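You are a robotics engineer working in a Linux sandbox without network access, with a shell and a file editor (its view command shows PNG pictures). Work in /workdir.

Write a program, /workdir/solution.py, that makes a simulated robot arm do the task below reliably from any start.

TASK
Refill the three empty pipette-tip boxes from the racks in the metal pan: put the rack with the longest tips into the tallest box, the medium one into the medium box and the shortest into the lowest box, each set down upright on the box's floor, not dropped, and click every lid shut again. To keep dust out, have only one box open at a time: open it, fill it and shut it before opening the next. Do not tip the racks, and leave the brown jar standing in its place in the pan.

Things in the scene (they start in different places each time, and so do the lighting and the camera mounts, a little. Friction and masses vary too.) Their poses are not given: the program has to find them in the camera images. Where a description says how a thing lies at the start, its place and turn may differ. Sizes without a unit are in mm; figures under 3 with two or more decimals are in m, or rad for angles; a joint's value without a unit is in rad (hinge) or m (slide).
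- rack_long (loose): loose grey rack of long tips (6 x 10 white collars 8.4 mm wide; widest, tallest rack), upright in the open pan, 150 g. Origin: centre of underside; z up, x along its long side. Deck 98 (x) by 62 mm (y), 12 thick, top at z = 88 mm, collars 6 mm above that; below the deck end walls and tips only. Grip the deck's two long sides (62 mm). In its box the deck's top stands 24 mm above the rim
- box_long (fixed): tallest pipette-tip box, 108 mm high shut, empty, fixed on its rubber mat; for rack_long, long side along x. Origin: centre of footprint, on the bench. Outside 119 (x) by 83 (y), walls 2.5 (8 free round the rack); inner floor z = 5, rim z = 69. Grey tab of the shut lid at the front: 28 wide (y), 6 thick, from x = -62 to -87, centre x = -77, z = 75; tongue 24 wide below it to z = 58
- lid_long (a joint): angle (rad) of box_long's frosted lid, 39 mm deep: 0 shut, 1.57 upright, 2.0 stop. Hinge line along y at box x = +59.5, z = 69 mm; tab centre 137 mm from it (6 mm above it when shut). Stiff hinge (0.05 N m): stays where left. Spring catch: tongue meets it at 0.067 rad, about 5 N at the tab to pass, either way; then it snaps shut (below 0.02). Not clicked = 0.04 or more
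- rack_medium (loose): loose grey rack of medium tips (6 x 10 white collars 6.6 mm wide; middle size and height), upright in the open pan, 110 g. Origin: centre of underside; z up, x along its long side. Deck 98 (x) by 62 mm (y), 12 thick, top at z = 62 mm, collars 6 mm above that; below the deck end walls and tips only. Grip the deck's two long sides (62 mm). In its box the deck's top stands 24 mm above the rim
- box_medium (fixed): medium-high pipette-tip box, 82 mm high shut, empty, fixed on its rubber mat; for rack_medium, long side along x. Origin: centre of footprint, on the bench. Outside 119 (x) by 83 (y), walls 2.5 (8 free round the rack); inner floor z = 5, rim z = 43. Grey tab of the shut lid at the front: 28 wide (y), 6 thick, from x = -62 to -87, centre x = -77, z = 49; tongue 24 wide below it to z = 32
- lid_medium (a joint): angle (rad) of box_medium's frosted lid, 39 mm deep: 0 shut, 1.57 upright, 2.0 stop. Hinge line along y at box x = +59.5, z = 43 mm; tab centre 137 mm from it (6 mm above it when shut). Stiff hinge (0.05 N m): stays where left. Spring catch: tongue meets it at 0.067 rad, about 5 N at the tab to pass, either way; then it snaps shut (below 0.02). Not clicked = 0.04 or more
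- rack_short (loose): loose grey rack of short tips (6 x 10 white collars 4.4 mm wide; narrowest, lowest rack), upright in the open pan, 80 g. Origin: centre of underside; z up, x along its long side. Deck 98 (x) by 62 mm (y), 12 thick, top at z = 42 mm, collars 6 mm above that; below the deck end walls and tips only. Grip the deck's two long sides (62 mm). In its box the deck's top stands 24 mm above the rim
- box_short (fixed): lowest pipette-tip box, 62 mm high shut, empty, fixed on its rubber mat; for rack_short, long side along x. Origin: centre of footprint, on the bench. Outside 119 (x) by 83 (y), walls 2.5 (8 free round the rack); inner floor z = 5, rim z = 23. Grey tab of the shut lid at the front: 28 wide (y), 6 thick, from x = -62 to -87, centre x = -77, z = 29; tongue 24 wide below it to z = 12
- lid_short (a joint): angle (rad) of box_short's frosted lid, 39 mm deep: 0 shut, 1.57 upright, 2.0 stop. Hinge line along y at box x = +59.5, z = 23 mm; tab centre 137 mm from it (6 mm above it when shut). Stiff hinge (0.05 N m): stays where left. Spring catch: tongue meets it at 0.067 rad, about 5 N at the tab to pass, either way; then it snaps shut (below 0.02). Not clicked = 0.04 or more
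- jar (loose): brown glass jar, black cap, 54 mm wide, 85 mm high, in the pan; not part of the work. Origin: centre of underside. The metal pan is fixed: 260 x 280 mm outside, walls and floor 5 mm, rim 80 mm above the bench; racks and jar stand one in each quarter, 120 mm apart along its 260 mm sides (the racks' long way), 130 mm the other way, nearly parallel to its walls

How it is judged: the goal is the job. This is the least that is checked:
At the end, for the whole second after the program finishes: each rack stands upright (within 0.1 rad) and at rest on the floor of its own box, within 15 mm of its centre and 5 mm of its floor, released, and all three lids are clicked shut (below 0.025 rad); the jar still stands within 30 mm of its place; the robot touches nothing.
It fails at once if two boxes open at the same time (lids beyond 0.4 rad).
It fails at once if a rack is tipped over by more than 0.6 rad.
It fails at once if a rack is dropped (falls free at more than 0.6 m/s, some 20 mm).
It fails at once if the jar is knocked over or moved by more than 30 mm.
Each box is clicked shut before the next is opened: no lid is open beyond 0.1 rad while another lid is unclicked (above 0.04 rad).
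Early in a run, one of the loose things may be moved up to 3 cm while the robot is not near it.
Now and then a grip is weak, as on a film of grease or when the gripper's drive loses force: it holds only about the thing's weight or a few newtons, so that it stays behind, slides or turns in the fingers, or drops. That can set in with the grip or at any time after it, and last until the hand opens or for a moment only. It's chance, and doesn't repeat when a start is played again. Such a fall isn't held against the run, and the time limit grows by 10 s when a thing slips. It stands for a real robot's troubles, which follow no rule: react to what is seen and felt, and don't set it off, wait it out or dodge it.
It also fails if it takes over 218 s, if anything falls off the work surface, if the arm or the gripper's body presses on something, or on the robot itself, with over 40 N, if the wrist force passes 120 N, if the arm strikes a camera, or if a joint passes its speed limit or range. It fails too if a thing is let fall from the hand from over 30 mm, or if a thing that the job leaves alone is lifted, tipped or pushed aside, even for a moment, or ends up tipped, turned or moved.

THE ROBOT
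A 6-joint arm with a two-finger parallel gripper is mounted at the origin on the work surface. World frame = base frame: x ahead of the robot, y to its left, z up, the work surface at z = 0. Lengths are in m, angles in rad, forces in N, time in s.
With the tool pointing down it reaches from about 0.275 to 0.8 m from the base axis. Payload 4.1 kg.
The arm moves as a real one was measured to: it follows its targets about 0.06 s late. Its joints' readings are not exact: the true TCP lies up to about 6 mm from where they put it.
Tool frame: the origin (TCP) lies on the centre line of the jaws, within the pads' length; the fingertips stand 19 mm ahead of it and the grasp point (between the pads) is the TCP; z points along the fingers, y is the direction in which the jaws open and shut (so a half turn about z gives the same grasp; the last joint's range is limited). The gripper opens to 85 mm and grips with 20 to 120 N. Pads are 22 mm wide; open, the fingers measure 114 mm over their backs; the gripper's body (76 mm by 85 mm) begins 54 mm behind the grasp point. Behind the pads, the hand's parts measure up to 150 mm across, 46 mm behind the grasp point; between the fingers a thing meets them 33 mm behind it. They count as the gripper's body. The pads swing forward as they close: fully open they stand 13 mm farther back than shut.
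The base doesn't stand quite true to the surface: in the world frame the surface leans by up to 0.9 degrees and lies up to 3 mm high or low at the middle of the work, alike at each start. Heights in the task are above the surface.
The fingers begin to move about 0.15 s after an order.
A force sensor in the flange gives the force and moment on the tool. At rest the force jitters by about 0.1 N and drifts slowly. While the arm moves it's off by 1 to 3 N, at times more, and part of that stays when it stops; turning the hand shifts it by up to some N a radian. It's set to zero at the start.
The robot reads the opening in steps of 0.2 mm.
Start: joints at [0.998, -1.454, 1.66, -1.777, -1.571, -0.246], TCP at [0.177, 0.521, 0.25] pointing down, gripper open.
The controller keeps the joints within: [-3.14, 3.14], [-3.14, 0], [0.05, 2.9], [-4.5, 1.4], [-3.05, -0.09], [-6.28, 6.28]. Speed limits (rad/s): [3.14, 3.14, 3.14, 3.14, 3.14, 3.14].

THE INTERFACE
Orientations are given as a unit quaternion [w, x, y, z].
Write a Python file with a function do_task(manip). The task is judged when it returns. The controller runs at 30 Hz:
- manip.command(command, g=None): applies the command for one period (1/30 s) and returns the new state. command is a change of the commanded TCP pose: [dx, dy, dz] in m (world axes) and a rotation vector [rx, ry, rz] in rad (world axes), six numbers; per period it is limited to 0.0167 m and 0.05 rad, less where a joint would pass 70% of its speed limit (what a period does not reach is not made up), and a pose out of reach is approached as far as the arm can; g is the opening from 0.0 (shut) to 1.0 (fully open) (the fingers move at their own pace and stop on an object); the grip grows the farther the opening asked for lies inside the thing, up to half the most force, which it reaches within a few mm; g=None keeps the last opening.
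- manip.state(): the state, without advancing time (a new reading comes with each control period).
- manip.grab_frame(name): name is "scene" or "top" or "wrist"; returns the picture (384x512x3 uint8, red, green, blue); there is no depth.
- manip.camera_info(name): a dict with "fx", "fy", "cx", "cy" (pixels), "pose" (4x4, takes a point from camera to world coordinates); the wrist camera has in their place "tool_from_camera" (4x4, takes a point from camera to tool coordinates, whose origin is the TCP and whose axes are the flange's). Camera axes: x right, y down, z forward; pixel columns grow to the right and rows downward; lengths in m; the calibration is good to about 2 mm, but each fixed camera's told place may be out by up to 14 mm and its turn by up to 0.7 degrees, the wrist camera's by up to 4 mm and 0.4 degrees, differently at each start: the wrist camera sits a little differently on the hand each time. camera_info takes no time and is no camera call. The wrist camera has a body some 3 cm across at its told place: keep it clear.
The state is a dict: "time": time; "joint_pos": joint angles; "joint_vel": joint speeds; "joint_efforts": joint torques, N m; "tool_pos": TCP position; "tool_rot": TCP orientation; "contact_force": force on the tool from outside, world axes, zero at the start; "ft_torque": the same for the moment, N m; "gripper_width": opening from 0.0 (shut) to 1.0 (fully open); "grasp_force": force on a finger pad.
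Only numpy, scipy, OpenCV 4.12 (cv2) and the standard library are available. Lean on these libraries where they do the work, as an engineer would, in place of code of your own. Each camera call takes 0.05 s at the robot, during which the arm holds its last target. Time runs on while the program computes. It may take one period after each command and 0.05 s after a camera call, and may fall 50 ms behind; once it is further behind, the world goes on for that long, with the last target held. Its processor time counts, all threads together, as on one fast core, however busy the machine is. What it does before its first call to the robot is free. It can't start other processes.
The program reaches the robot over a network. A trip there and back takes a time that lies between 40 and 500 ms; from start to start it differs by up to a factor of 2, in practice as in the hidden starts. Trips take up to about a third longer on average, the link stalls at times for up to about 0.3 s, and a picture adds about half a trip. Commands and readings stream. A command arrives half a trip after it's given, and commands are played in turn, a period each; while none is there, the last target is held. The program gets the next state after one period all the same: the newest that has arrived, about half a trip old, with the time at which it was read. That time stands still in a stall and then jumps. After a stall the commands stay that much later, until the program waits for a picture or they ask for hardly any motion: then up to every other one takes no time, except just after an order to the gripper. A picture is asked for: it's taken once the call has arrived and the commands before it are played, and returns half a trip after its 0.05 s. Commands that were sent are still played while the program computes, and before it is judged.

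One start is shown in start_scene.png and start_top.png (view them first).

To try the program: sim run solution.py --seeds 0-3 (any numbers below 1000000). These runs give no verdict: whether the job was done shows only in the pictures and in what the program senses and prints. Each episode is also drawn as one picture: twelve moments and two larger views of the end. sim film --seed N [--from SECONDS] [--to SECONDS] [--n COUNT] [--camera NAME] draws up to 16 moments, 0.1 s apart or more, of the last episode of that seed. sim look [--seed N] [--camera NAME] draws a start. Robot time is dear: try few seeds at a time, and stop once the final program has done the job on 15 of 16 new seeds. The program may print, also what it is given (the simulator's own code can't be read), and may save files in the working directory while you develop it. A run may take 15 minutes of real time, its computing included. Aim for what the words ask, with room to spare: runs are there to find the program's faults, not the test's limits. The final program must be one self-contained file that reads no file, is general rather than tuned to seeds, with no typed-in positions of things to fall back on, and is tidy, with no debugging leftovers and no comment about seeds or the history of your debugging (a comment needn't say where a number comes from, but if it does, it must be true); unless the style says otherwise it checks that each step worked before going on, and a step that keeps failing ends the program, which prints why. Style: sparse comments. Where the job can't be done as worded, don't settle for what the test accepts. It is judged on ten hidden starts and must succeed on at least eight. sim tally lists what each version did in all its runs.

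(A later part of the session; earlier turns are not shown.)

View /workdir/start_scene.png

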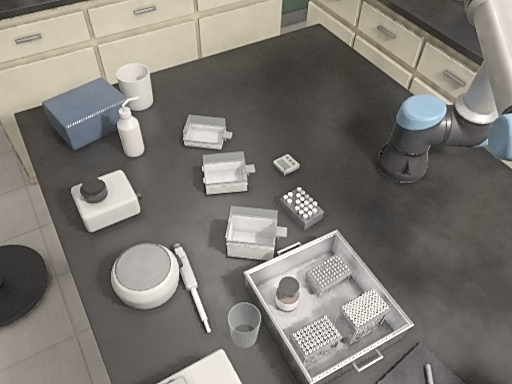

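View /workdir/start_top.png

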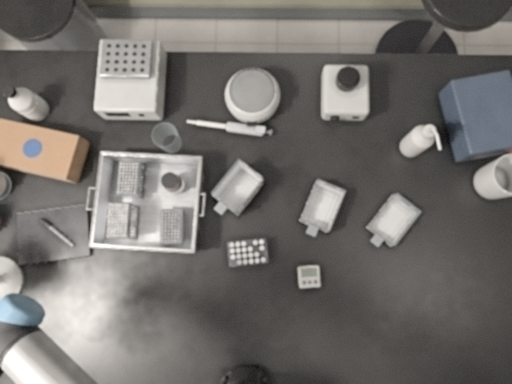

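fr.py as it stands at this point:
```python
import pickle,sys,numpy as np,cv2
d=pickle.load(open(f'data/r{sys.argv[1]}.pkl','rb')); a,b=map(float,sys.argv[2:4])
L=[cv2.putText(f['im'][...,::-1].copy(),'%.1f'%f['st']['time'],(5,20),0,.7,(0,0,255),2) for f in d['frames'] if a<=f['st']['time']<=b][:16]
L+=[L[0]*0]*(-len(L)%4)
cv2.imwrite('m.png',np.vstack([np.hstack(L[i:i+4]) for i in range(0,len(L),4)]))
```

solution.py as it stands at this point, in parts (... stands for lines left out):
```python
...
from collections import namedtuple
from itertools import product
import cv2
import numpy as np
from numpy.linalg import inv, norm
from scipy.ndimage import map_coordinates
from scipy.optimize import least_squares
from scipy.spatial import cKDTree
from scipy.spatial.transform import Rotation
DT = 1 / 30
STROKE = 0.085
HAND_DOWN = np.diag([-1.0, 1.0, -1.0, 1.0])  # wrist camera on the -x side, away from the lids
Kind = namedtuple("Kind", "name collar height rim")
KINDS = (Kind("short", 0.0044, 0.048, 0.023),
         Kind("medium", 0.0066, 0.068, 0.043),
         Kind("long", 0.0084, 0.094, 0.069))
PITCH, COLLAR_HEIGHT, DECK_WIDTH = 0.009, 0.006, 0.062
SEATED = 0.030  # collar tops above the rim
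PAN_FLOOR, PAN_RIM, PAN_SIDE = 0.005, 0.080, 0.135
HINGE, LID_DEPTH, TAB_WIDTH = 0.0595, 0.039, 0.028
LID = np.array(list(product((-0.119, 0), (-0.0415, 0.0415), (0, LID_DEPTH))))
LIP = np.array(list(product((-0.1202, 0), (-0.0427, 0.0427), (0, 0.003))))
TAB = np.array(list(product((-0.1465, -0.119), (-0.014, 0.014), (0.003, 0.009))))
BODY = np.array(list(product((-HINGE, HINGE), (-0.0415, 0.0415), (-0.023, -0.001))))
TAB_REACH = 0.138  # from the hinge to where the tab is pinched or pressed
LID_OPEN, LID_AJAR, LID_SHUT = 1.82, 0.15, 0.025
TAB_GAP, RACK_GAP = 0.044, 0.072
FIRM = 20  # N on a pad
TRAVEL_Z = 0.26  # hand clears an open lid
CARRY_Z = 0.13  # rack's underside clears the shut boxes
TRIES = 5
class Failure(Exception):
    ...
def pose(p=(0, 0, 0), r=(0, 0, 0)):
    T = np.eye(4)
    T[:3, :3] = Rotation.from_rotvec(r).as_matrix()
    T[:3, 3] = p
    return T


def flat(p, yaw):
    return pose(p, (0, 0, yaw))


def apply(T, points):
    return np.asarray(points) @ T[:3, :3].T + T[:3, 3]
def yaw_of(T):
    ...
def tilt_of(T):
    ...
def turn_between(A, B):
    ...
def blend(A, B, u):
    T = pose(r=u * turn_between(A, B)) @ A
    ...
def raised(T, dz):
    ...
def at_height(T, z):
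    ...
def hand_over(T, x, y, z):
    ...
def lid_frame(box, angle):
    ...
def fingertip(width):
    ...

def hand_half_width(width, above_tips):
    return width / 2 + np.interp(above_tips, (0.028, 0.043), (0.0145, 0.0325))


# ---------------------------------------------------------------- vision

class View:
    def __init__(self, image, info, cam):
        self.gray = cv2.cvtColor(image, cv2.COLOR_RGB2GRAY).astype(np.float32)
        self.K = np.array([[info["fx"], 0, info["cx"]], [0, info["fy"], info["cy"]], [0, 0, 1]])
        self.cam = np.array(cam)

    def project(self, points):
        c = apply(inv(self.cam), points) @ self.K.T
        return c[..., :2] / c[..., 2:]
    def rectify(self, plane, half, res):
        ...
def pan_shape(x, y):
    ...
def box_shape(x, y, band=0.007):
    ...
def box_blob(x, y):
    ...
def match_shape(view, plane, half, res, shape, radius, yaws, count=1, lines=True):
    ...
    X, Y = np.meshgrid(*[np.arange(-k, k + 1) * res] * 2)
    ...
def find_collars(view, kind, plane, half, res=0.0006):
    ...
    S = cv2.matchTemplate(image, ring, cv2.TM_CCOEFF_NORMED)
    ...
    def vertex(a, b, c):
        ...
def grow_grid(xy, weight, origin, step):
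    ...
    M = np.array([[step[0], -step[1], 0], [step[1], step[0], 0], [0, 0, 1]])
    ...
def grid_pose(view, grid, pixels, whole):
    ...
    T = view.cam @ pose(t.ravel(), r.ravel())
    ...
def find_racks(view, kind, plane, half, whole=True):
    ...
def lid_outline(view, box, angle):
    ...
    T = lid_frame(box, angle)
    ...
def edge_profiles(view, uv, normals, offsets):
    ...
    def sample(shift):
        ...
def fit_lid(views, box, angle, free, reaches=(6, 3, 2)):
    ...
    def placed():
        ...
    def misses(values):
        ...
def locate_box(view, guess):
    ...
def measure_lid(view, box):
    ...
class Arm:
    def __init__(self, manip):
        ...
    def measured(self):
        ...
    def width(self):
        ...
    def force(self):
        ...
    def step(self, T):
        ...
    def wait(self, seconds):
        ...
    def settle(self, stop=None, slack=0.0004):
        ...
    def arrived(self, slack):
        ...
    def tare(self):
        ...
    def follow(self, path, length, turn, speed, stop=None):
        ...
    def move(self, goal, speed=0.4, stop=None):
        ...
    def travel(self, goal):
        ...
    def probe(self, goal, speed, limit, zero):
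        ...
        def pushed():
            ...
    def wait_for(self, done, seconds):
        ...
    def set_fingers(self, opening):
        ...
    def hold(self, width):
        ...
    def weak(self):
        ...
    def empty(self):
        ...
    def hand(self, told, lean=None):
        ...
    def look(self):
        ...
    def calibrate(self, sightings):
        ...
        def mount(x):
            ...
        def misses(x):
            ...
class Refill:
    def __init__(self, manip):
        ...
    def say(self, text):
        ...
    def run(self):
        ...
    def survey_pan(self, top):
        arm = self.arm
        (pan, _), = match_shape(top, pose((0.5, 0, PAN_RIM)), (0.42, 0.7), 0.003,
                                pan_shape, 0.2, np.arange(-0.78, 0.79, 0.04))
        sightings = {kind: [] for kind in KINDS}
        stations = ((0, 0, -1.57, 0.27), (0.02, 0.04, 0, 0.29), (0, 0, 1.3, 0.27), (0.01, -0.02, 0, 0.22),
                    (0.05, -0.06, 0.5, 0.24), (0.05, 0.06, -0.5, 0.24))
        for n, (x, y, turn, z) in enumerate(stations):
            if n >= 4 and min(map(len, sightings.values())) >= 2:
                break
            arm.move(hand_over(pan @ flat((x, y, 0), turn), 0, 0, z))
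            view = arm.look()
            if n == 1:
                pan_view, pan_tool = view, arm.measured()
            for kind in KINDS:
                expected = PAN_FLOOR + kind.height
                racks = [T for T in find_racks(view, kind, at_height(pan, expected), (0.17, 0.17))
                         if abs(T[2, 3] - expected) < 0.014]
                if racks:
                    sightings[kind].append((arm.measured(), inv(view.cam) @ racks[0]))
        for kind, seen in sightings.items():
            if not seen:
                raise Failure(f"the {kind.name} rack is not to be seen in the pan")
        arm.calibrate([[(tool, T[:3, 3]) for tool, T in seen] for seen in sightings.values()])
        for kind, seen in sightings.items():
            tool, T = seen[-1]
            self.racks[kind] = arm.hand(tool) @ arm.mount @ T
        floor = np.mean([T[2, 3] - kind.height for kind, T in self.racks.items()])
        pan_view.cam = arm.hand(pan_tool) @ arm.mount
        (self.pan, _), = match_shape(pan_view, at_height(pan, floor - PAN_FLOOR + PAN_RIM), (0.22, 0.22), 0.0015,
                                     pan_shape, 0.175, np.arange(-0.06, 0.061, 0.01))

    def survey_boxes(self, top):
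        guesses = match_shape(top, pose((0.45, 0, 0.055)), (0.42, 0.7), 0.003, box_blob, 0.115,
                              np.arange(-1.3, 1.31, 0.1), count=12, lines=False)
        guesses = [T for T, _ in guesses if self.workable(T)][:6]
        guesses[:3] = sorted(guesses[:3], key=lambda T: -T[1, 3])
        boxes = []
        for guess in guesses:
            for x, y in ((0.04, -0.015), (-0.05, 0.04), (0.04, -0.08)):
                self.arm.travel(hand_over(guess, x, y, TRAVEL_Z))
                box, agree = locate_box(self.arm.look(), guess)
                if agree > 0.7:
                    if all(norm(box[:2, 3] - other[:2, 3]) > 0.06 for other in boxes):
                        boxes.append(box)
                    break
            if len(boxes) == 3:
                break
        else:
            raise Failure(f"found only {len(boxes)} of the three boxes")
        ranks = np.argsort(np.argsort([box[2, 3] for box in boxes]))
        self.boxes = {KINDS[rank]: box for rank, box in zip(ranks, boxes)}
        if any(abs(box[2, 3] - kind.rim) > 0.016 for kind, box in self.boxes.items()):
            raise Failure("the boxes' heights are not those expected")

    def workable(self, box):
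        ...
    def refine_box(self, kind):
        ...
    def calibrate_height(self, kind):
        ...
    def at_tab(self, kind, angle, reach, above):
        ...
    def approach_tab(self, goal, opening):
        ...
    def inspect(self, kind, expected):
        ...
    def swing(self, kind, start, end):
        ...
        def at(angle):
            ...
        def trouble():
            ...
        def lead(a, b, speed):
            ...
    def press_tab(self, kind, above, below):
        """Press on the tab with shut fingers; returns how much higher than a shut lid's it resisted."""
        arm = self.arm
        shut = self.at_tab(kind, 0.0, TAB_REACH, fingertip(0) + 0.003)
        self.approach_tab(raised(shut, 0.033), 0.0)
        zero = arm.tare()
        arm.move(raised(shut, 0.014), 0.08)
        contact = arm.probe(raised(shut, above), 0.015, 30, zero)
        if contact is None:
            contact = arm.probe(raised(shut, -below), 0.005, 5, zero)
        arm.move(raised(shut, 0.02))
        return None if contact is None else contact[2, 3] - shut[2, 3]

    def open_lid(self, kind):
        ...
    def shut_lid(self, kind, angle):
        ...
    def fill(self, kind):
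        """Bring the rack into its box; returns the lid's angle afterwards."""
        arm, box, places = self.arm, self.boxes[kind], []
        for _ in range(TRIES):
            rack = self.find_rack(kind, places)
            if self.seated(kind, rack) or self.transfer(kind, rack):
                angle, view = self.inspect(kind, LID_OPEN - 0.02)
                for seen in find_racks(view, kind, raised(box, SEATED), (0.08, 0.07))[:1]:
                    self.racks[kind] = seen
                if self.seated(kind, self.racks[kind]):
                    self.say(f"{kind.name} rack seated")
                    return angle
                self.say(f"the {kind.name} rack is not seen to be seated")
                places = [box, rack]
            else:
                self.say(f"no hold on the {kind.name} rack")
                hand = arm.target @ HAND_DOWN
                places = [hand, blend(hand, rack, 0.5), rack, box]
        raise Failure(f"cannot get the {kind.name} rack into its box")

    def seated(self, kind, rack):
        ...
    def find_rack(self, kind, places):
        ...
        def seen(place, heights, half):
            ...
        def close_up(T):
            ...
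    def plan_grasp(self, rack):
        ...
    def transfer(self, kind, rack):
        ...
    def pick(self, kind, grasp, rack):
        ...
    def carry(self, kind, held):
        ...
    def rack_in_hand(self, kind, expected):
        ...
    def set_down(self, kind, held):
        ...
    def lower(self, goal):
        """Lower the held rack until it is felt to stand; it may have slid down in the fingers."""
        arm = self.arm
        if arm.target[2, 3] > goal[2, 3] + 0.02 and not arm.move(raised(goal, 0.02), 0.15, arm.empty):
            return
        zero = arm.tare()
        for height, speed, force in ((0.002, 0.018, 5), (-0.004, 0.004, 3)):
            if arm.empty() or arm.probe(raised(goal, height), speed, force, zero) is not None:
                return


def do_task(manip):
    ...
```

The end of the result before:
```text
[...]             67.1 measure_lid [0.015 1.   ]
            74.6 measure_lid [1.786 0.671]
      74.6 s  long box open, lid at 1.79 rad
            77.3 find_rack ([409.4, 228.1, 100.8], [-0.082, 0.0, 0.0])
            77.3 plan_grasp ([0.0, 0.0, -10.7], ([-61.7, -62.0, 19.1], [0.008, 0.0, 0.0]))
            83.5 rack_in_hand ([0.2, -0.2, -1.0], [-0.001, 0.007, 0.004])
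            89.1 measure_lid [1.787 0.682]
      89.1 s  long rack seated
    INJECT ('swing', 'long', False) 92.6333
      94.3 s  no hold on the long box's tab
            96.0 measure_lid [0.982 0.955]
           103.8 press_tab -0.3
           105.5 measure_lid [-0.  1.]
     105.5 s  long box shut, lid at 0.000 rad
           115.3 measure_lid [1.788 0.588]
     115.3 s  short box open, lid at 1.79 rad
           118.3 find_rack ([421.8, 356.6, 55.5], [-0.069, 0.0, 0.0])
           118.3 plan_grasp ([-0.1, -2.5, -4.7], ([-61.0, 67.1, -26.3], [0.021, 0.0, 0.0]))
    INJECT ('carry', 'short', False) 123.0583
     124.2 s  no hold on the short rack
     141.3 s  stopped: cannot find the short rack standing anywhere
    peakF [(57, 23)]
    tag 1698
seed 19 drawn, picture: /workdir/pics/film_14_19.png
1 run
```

```bash
cd /workdir; python3 fr.py 1698 117 142; sim film --seed 19 --from 122.8 --to 124.6 --n 12
```

View /workdir/m.png

```text
picture: /workdir/pics/part_1_19.png
```

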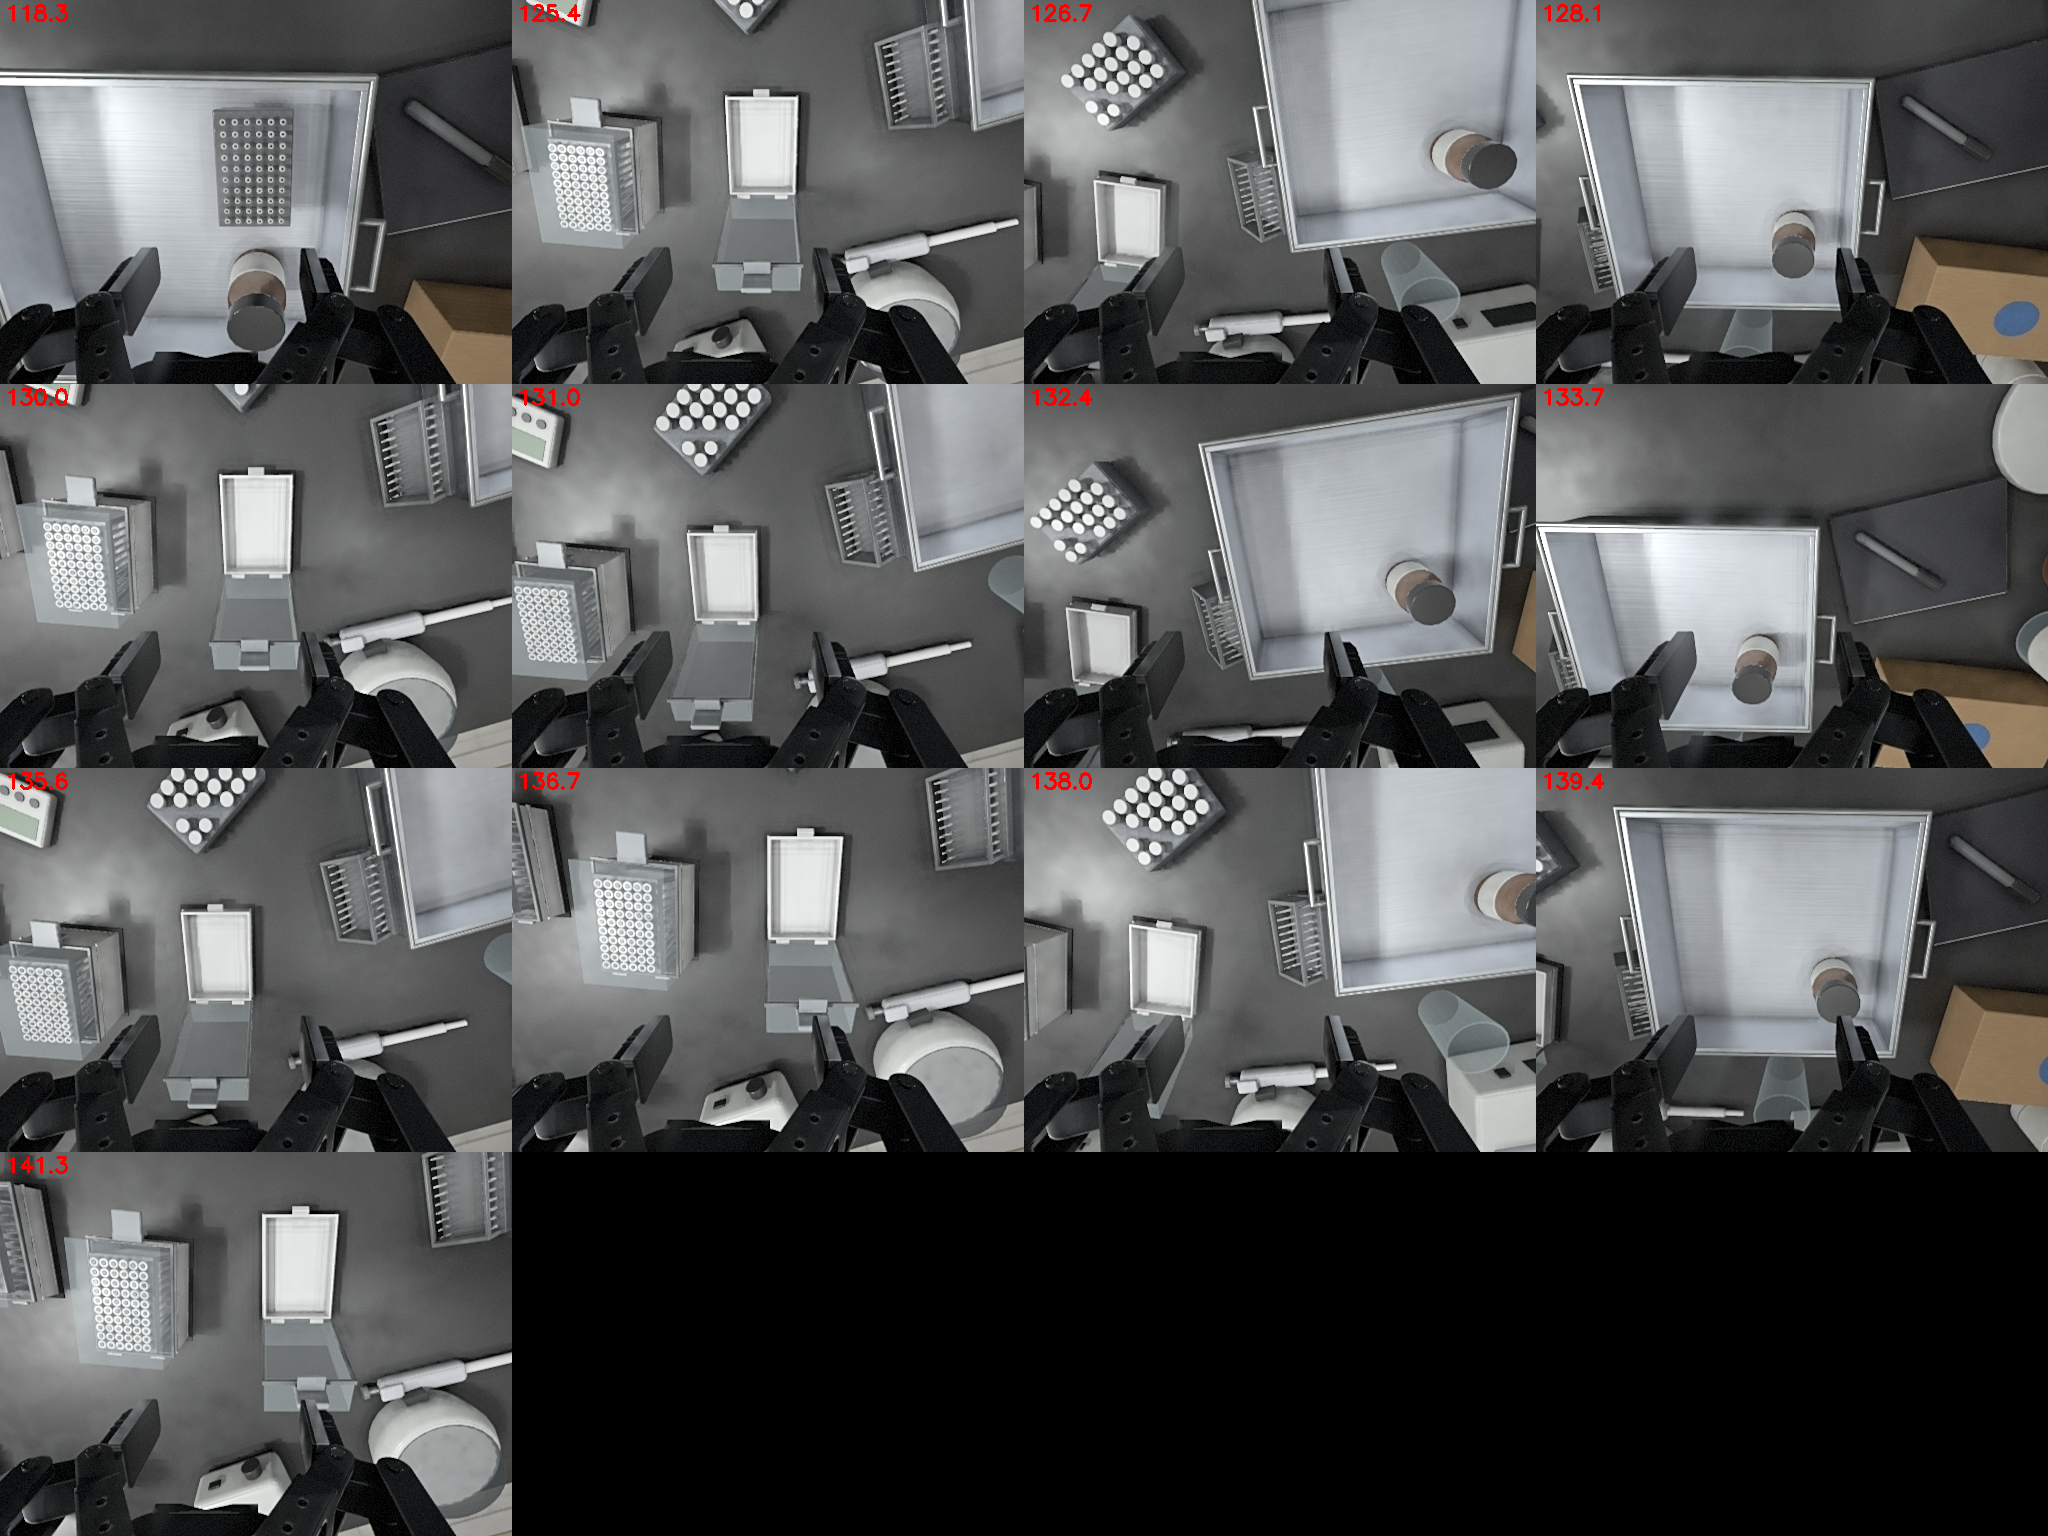

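```bash
cd /workdir; python3 - <<'E'
s=open('solution.py').read()
def rep(a,b):
    global s
    assert s.count(a)==1,(s.count(a),a); s=s.replace(a,b)
rep("raised(shut, -below), 0.005, 5, zero)","raised(shut, -below), 0.004, 5, zero)")
rep("((0.002, 0.018, 5),","((0.002, 0.012, 5),")
rep("top, pose((0.5, 0, PAN_RIM)), (0.42, 0.7), 0.003,","top, raised(BENCH, PAN_RIM), BENCH_HALF, 0.003,")
rep("top, pose((0.45, 0, 0.055)), (0.42, 0.7), 0.003,","top, raised(BENCH, 0.055), BENCH_HALF, 0.003,")
rep("def flat(p, yaw):","def flat(p, yaw):") 
rep("\n\nclass View:","\n\nBENCH, BENCH_HALF = pose((0.5, 0, 0)), (0.45, 0.7)  # the part of the top picture that is searched\n\n\nclass View:")
rep("""                    self.say(f"{kind.name} rack seated")""","""                    miss = norm(self.racks[kind][:2, 3] - box[:2, 3])
                    self.say(f"{kind.name} rack seated, {1000 * miss:.1f} mm off centre")""")
open('solution.py','w').write(s)
E
sed -n '1,50p;335,800p' solution.py; awk 'length>120' solution.py
```

```text
"""Refill three pipette-tip boxes from the racks in the pan, one box open at a time.

Frames: a box's origin is the centre of its rim, a lid's lies on its hinge line,
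a rack's is the centre of its collars' tops.
"""
from collections import namedtuple
from itertools import product

import cv2
import numpy as np
from numpy.linalg import inv, norm
from scipy.ndimage import map_coordinates
from scipy.optimize import least_squares
from scipy.spatial import cKDTree
from scipy.spatial.transform import Rotation

DT = 1 / 30
STROKE = 0.085
HAND_DOWN = np.diag([-1.0, 1.0, -1.0, 1.0])  # wrist camera on the -x side, away from the lids

Kind = namedtuple("Kind", "name collar height rim")
KINDS = (Kind("short", 0.0044, 0.048, 0.023),
         Kind("medium", 0.0066, 0.068, 0.043),
         Kind("long", 0.0084, 0.094, 0.069))
PITCH, COLLAR_HEIGHT, DECK_WIDTH = 0.009, 0.006, 0.062
SEATED = 0.030  # collar tops above the rim
PAN_FLOOR, PAN_RIM, PAN_SIDE = 0.005, 0.080, 0.135
HINGE, LID_DEPTH, TAB_WIDTH = 0.0595, 0.039, 0.028
LID = np.array(list(product((-0.119, 0), (-0.0415, 0.0415), (0, LID_DEPTH))))
LIP = np.array(list(product((-0.1202, 0), (-0.0427, 0.0427), (0, 0.003))))
TAB = np.array(list(product((-0.1465, -0.119), (-0.014, 0.014), (0.003, 0.009))))
BODY = np.array(list(product((-HINGE, HINGE), (-0.0415, 0.0415), (-0.023, -0.001))))
TAB_REACH = 0.138  # from the hinge to where the tab is pinched or pressed

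LID_OPEN, LID_AJAR, LID_SHUT = 1.82, 0.15, 0.025
TAB_GAP, RACK_GAP = 0.044, 0.072
FIRM = 20  # N on a pad
TRAVEL_Z = 0.26  # hand clears an open lid
CARRY_Z = 0.13  # rack's underside clears the shut boxes
TRIES = 5


class Failure(Exception):
    pass


# ---------------------------------------------------------------- geometry

def pose(p=(0, 0, 0), r=(0, 0, 0)):
    T = np.eye(4)


def measure_lid(view, box):
    angles, scores = np.arange(0, 2.02, 0.02), []
    for angle in angles:
        points, normals = lid_outline(view, box, angle)
        g = edge_profiles(view, view.project(apply(lid_frame(box, angle), points)), normals, np.arange(-2.0, 2.1))
        scores.append(np.minimum(g.max(1), 25).mean())
    fits = [fit_lid([view], box, angles[i], [4], (3, 2)) for i in np.argsort(scores)[-4:]]
    return max(fits, key=lambda f: f[2])[1:]


# ---------------------------------------------------------------- arm

class Arm:
    def __init__(self, manip):
        self.manip = manip
        self.state = manip.state()
        self.target = self.measured()
        self.opening = STROKE
        self.info = manip.camera_info("wrist")
        self.mount = np.array(self.info["tool_from_camera"])
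        self.lean = np.zeros(2)

    def measured(self):
        T = pose(self.state["tool_pos"])
        T[:3, :3] = Rotation.from_quat(self.state["tool_rot"], scalar_first=True).as_matrix()
        return T

    @property
    def width(self):
        return self.state["gripper_width"] * STROKE

    @property
    def force(self):
        return np.array(self.state["contact_force"])

    def step(self, T):
        command = np.r_[T[:3, 3] - self.target[:3, 3], turn_between(self.target, T)]
        self.state = self.manip.command(command, self.opening / STROKE)
        self.target = T

    def wait(self, seconds):
        for _ in range(round(seconds / DT)):
            self.step(self.target)

    def settle(self, stop=None, slack=0.0004):
        """Wait until the readings have caught up with the commands; False if stopped."""
        for _ in range(40):
            self.step(self.target)
            if stop and stop():
                return False
            if self.arrived(slack):
                break
        return True

    def arrived(self, slack):
        T = self.measured()
        return norm(T[:3, 3] - self.target[:3, 3]) < slack and norm(turn_between(T, self.target)) < 8 * slack

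    def tare(self):
        self.settle()
        readings = []
        for _ in range(3):
            self.step(self.target)
            readings.append(self.force)
        return np.mean(readings, axis=0)

    def follow(self, path, length, turn, speed, stop=None):
        """Run through path(0..1) with smooth ends; False if stopped on the way."""
        ramp = 0.3 if speed > 0.05 else 0.1
        cruise = max(length / speed, turn / 1.2, min(ramp, np.sqrt(length / 1.5)), DT)
        ramp = min(ramp, cruise)
        n = int(np.ceil((cruise + ramp) / DT))
        t = (np.arange(n) + 0.5) / n * (cruise + ramp)
        rate = np.sin(np.pi / 2 * np.minimum(np.minimum(t, cruise + ramp - t) / ramp, 1)) ** 2
        for u in np.cumsum(rate) / rate.sum():
            self.step(path(u))
            if stop and stop():
                return False
        return True

    def move(self, goal, speed=0.4, stop=None):
        start = self.target
        return self.follow(lambda u: blend(start, goal, u), norm(goal[:3, 3] - start[:3, 3]),
                           norm(turn_between(start, goal)), speed, stop)

    def travel(self, goal):
        """Go to a pose by way of the travel height."""
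        if self.target[2, 3] < TRAVEL_Z - 0.01:
            self.move(at_height(self.target, TRAVEL_Z))
        if goal[2, 3] < TRAVEL_Z:
            self.move(at_height(goal, TRAVEL_Z))
        self.move(goal)

    def probe(self, goal, speed, limit, zero):
        """Move until pushed back with the limit force; returns the pose of contact, or None."""
        def pushed():
            return norm(self.force - zero) > limit

        if self.move(goal, speed, pushed) and self.settle(pushed):
            return None
        contact = self.measured()
        self.move(contact, 0.1)
        return contact

    def wait_for(self, done, seconds):
        deadline = self.state["time"] + seconds
        while not done() and self.state["time"] < deadline:
            self.step(self.target)
        return done()

    def set_fingers(self, opening):
        self.opening = opening
        if not self.wait_for(lambda: abs(self.width - opening) < 0.0015, 2.5):
            raise Failure("the fingers are blocked")

    def hold(self, width):
        """Close gently on a thing of this width; False unless it is firmly gripped."""
        while self.opening > width - 0.006:
            self.opening = max(self.opening - 0.002, width - 0.006)
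            self.step(self.target)
        return self.wait_for(lambda: not self.weak(), 1.2) and abs(self.width - width) < 0.005

    def weak(self):
        return self.state["grasp_force"] < FIRM

    def empty(self):
        return self.width < self.opening + 0.0015

    def hand(self, told, lean=None):
        """The hand's pose, corrected for the arm's lean across and along its reach."""
        lean = self.lean if lean is None else lean
        axis = apply(flat((0, 0, 0), np.arctan2(told[1, 3], told[0, 3])), (*lean, 0))
        T = pose(r=axis) @ told
        T[:3, 3] = told[:3, 3]
        return T

    def look(self):
        self.wait(0.2)
        image = self.manip.grab_frame("wrist")
        self.state = self.manip.state()
        self.settle()
        if not self.arrived(0.001):  # the controller cut a move short
            self.target = self.measured()
        return View(image, self.info, self.hand(self.measured()) @ self.mount)

    def calibrate(self, sightings):
        """Correct mount and lean so that each thing is seen in one place from all hand poses."""
        told = self.mount

        def mount(x):
            return pose((x[0], x[1], 0)) @ told @ pose(r=x[2:5])

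        def misses(x):
            rows = [x / (0.003, 0.003, 0.006, 0.006, 0.012, 0.006, 0.006) * 0.5]
            for seen in sightings:
                p = np.array([apply(self.hand(tool, x[5:]) @ mount(x), point) for tool, point in seen])
                rows += [(a - b) / (0.0005, 0.0005, 0.001) for i, a in enumerate(p) for b in p[:i]]
            return np.concatenate(rows)

        x = np.zeros(7)
        for scale in (4, 1):
            x = least_squares(misses, x, loss="cauchy", f_scale=scale, x_scale=0.001).x
        self.mount, self.lean = mount(x), x[5:]


# ---------------------------------------------------------------- task

class Refill:
    def __init__(self, manip):
        self.manip = manip
        self.arm = Arm(manip)
        self.pan = None
        self.racks = {}
        self.boxes = {}

    def say(self, text):
        print(f"{self.arm.state['time']:6.1f} s  {text}")

    def run(self):
        info = self.manip.camera_info("top")
        top = View(self.manip.grab_frame("top"), info, info["pose"])
        self.survey_pan(top)
        self.survey_boxes(top)
        for n, kind in enumerate(reversed(list(self.boxes))):
            self.refine_box(kind)
            if n == 0:
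                self.calibrate_height(kind)
            self.open_lid(kind)
            angle = self.fill(kind)
            self.shut_lid(kind, angle)
        self.say("all three boxes are filled and shut")

    # ---- survey

    def survey_pan(self, top):
        arm = self.arm
        (pan, _), = match_shape(top, raised(BENCH, PAN_RIM), BENCH_HALF, 0.003,
                                pan_shape, 0.2, np.arange(-0.78, 0.79, 0.04))
        sightings = {kind: [] for kind in KINDS}
        stations = ((0, 0, -1.57, 0.27), (0.02, 0.04, 0, 0.29), (0, 0, 1.3, 0.27), (0.01, -0.02, 0, 0.22),
                    (0.05, -0.06, 0.5, 0.24), (0.05, 0.06, -0.5, 0.24))
        for n, (x, y, turn, z) in enumerate(stations):
            if n >= 4 and min(map(len, sightings.values())) >= 2:
                break
            arm.move(hand_over(pan @ flat((x, y, 0), turn), 0, 0, z))
            view = arm.look()
            if n == 1:
                pan_view, pan_tool = view, arm.measured()
            for kind in KINDS:
                expected = PAN_FLOOR + kind.height
                racks = [T for T in find_racks(view, kind, at_height(pan, expected), (0.17, 0.17))
                         if abs(T[2, 3] - expected) < 0.014]
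                if racks:
                    sightings[kind].append((arm.measured(), inv(view.cam) @ racks[0]))
        for kind, seen in sightings.items():
            if not seen:
                raise Failure(f"the {kind.name} rack is not to be seen in the pan")
        arm.calibrate([[(tool, T[:3, 3]) for tool, T in seen] for seen in sightings.values()])
        for kind, seen in sightings.items():
            tool, T = seen[-1]
            self.racks[kind] = arm.hand(tool) @ arm.mount @ T
        floor = np.mean([T[2, 3] - kind.height for kind, T in self.racks.items()])
        pan_view.cam = arm.hand(pan_tool) @ arm.mount
        (self.pan, _), = match_shape(pan_view, at_height(pan, floor - PAN_FLOOR + PAN_RIM), (0.22, 0.22), 0.0015,
                                     pan_shape, 0.175, np.arange(-0.06, 0.061, 0.01))

    def survey_boxes(self, top):
        guesses = match_shape(top, raised(BENCH, 0.055), BENCH_HALF, 0.003, box_blob, 0.115,
                              np.arange(-1.3, 1.31, 0.1), count=12, lines=False)
        guesses = [T for T, _ in guesses if self.workable(T)][:6]
        guesses[:3] = sorted(guesses[:3], key=lambda T: -T[1, 3])
        boxes = []
        for guess in guesses:
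            for x, y in ((0.04, -0.015), (-0.05, 0.04), (0.04, -0.08)):
                self.arm.travel(hand_over(guess, x, y, TRAVEL_Z))
                box, agree = locate_box(self.arm.look(), guess)
                if agree > 0.7:
                    if all(norm(box[:2, 3] - other[:2, 3]) > 0.06 for other in boxes):
                        boxes.append(box)
                    break
            if len(boxes) == 3:
                break
        else:
            raise Failure(f"found only {len(boxes)} of the three boxes")
        ranks = np.argsort(np.argsort([box[2, 3] for box in boxes]))
        self.boxes = {KINDS[rank]: box for rank, box in zip(ranks, boxes)}
        if any(abs(box[2, 3] - kind.rim) > 0.016 for kind, box in self.boxes.items()):
            raise Failure("the boxes' heights are not those expected")

    def workable(self, box):
        """Could a box here be worked: outside the pan, tab and hinge within reach, tab towards the robot?"""
        tab, hinge = (norm(apply(box, (x, 0, 0))[:2]) for x in (-0.08, 0.08))
        outside = (abs(apply(inv(self.pan), box[:3, 3])[:2]) > 0.16).any()
        return outside and 0.275 < tab < hinge - 0.05 and hinge < 0.8

    def refine_box(self, kind):
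        box, views = self.boxes[kind], []
        for x, y, z in ((0.045, -0.015, 0.17), (-0.04, -0.015, 0.14), (0.02, 0.04, 0.18), (0.02, -0.07, 0.18)):
            goal = hand_over(box, x, y, box[2, 3] + z)
            (self.arm.move if views else self.arm.travel)(goal)
            views.append(self.arm.look())
            fitted, _, agree = fit_lid(views, box, 0.0, range(4), (4, 2, 2))
            if len(views) > 1 and agree > 0.6:
                self.boxes[kind] = fitted
                return
        raise Failure(f"cannot measure the {kind.name} box")

    def calibrate_height(self, kind):
        """Touch a shut lid's tab to learn how far the fingertips stand from the camera."""
        error = self.press_tab(kind, 0.006, 0.007)
        if error is None:
            raise Failure(f"did not feel the {kind.name} box's tab where it was seen")
        self.arm.mount = pose((0, 0, -error)) @ self.arm.mount
        self.pan = raised(self.pan, error)
        for things in (self.boxes, self.racks):
            things.update({k: raised(T, error) for k, T in things.items()})

    # ---- lids

    def at_tab(self, kind, angle, reach, above):
        """The hand pointing down, its TCP above a point in the middle of the tab's thickness."""
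        box = self.boxes[kind]
        point = apply(lid_frame(box, angle), (-reach, 0, 0.006))
        return flat(point + (0, 0, above), yaw_of(box)) @ HAND_DOWN

    def approach_tab(self, goal, opening):
        arm = self.arm
        arm.opening = opening
        arm.move(at_height(goal, np.clip(arm.target[2, 3], goal[2, 3], goal[2, 3] + 0.05)))
        arm.move(goal)
        arm.set_fingers(opening)

    def inspect(self, kind, expected):
        """Look down at a box; returns its lid's angle and the view."""
        arm, box, angles = self.arm, self.boxes[kind], [expected]
        arm.move(at_height(arm.target, max(arm.target[2, 3], box[2, 3] + 0.18)))
        arm.opening = STROKE
        for x, y in ((0.045, -0.015), (-0.01, 0.02), (0.06, -0.05), (0.09, 0.02)):
            arm.move(hand_over(box, x, y, box[2, 3] + 0.2))
            view = arm.look()
            angle, agree = measure_lid(view, box)
            if agree > 0.65 or (agree > 0.25 and np.isclose(angles, angle, atol=0.07).any()):
                return angle, view
            angles.append(angle)
        raise Failure(f"cannot see how the {kind.name} box's lid stands")

    def swing(self, kind, start, end):
        """Pinch the tab by its sides and lead it round the hinge; it pivots between the pads."""
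        arm = self.arm
        outward = 0.004 * np.sin(start)  # an upright tab pivots nearer its end

        def at(angle):
            return self.at_tab(kind, angle, TAB_REACH + outward, fingertip(TAB_WIDTH) - 0.008 - outward)

        def trouble():
            return arm.empty() or norm(arm.force - zero) > 50

        def lead(a, b, speed):
            return arm.follow(lambda u: at(a + u * (b - a)), TAB_REACH * abs(b - a), 0, speed, trouble)

        self.approach_tab(raised(at(start), 0.02), TAB_GAP)
        zero = arm.tare()
        done = arm.probe(at(start), 0.035, 10, zero) is None and arm.hold(TAB_WIDTH)
        if done and start < LID_AJAR < end:
            done, start = lead(start, LID_AJAR, 0.035), LID_AJAR
        done = done and lead(start, end, 0.16) and arm.settle(trouble, 0.004)
        arm.set_fingers(TAB_GAP)
        arm.move(raised(arm.target, 0.022))
        if not done:
            self.say(f"no hold on the {kind.name} box's tab")
        return done

    def press_tab(self, kind, above, below):
        """Press on the tab with shut fingers; returns how much higher than a shut lid's it resisted."""
        arm = self.arm
        shut = self.at_tab(kind, 0.0, TAB_REACH, fingertip(0) + 0.003)
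        self.approach_tab(raised(shut, 0.033), 0.0)
        zero = arm.tare()
        arm.move(raised(shut, 0.014), 0.08)
        contact = arm.probe(raised(shut, above), 0.015, 30, zero)
        if contact is None:
            contact = arm.probe(raised(shut, -below), 0.004, 5, zero)
        arm.move(raised(shut, 0.02))
        return None if contact is None else contact[2, 3] - shut[2, 3]

    def open_lid(self, kind):
        angle = 0.0
        for _ in range(TRIES):
            done = self.swing(kind, max(angle, 0.0), LID_OPEN)
            angle, _ = self.inspect(kind, LID_OPEN - 0.02 if done else angle)
            if angle > LID_OPEN - 0.1:
                self.say(f"{kind.name} box open, lid at {angle:.2f} rad")
                return
        raise Failure(f"the {kind.name} box will not open")

    def shut_lid(self, kind, angle):
        for _ in range(TRIES):
            gap = None
            if angle < LID_AJAR + 0.05 or self.swing(kind, angle, LID_AJAR):
                gap, angle = self.press_tab(kind, 0.002, 0.004), 0.0
            angle, _ = self.inspect(kind, angle)
            if angle < LID_SHUT and gap is not None and gap < 0.003:
                self.say(f"{kind.name} box shut, lid at {abs(angle):.3f} rad")
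                return
        raise Failure(f"the {kind.name} box will not click shut")

    # ---- racks

    def fill(self, kind):
        """Bring the rack into its box; returns the lid's angle afterwards."""
        arm, box, places = self.arm, self.boxes[kind], []
        for _ in range(TRIES):
            rack = self.find_rack(kind, places)
            if self.seated(kind, rack) or self.transfer(kind, rack):
                angle, view = self.inspect(kind, LID_OPEN - 0.02)
                for seen in find_racks(view, kind, raised(box, SEATED), (0.08, 0.07))[:1]:
                    self.racks[kind] = seen
                if self.seated(kind, self.racks[kind]):
                    miss = norm(self.racks[kind][:2, 3] - box[:2, 3])
                    self.say(f"{kind.name} rack seated, {1000 * miss:.1f} mm off centre")
                    return angle
                self.say(f"the {kind.name} rack is not seen to be seated")
                places = [box, rack]
            else:
                self.say(f"no hold on the {kind.name} rack")
                hand = arm.target @ HAND_DOWN
                places = [hand, blend(hand, rack, 0.5), rack, box]
        raise Failure(f"cannot get the {kind.name} rack into its box")

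    def seated(self, kind, rack):
        T = inv(raised(self.boxes[kind], SEATED)) @ rack
        return (abs(T[:3, 3]) < (0.005, 0.005, 0.004)).all() and max(tilt_of(T), abs(T[1, 0])) < 0.05

    def find_rack(self, kind, places):
        """Measure a rack from close by; if it has left its place, search the places given."""
        arm = self.arm
        others = [T for k, T in self.racks.items() if k != kind]

        def seen(place, heights, half):
            view = arm.look()
            for z in heights:
                for T in find_racks(view, kind, flat((*place[:2, 3], z), yaw_of(place)), (half, half)):
                    if all(norm(T[:2, 3] - other[:2, 3]) > 0.05 for other in others):
                        return T if tilt_of(T) > 0.05 else flat(T[:3, 3], yaw_of(T))

        def close_up(T):
            arm.opening = RACK_GAP
            arm.travel(hand_over(T, 0.02, -0.01, max(T[2, 3] + 0.09, 0.16)))
            return seen(T, [T[2, 3]], 0.1)

        rack = None if places else close_up(self.racks[kind])
        for (x, y), place in product(((0.02, -0.01), (-0.04, 0.04), (0.05, -0.06)), places or [self.racks[kind]]):
            if rack is not None:
                break
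            arm.travel(hand_over(place, x, y, TRAVEL_Z))
            far = seen(place, (kind.height, kind.height + 0.07), 0.2)
            if far is not None:
                rack = close_up(far)
                rack = far if rack is None else rack
        if rack is None:
            raise Failure(f"cannot find the {kind.name} rack standing anywhere")
        self.racks[kind] = rack
        return rack

    def plan_grasp(self, rack):
        """The deepest grasp at which the hand clears the pan's side wall."""
        x, y, _ = apply(inv(self.pan), rack[:3, 3])
        room = PAN_SIDE - abs(y) - 0.003 if max(abs(x), abs(y)) < PAN_SIDE else np.inf
        deck = rack[2, 3] - COLLAR_HEIGHT
        for depth, shift in product(np.arange(0.018, 0.0075, -0.001), (0, 0.0025)):
            tips = deck - depth + fingertip(DECK_WIDTH) - fingertip(RACK_GAP)
            if tips > self.pan[2, 3] or hand_half_width(RACK_GAP, self.pan[2, 3] - tips) - shift < room:
                break
        aside = pose(-np.sign(y) * shift * self.pan[:3, 1])
        return aside @ rack @ pose((0, 0, fingertip(DECK_WIDTH) - depth - COLLAR_HEIGHT)) @ HAND_DOWN

    def transfer(self, kind, rack):
        """Pick a rack up and set it down in its box; either way it ends with the fingers open."""
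        grasp = self.plan_grasp(rack)
        held = inv(grasp) @ rack
        held[1, 3] = 0  # the jaws centre it
        done = self.pick(kind, grasp, rack) and self.carry(kind, held) and self.set_down(kind, held)
        self.arm.set_fingers(RACK_GAP)
        return done

    def pick(self, kind, grasp, rack):
        arm = self.arm
        above = grasp @ pose((0, 0, -0.028))
        arm.move(at_height(above, min(arm.target[2, 3], above[2, 3] + 0.07)))
        arm.move(above, 0.2)
        if arm.probe(grasp, 0.035, 8, arm.tare()) is not None or not arm.hold(DECK_WIDTH):
            return False
        if arm.move(raised(grasp, max(CARRY_Z + kind.height - rack[2, 3], 0.03)), 0.15, arm.weak):
            return True
        if not arm.empty():
            self.lower(grasp)
        return False

    def carry(self, kind, held):
        """Bring the rack over its box, passing in front of the open lid."""
        arm, box = self.arm, self.boxes[kind]
        x, y, _ = apply(inv(box), arm.target[:3, 3])
        route = [(-0.01, np.copysign(0.14, y))] if x > 0 and abs(y) > 0.14 else []
        return all(arm.move(at_height(box @ pose((x, y, 0)), CARRY_Z + kind.height) @ inv(held), 0.3, arm.empty)
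```

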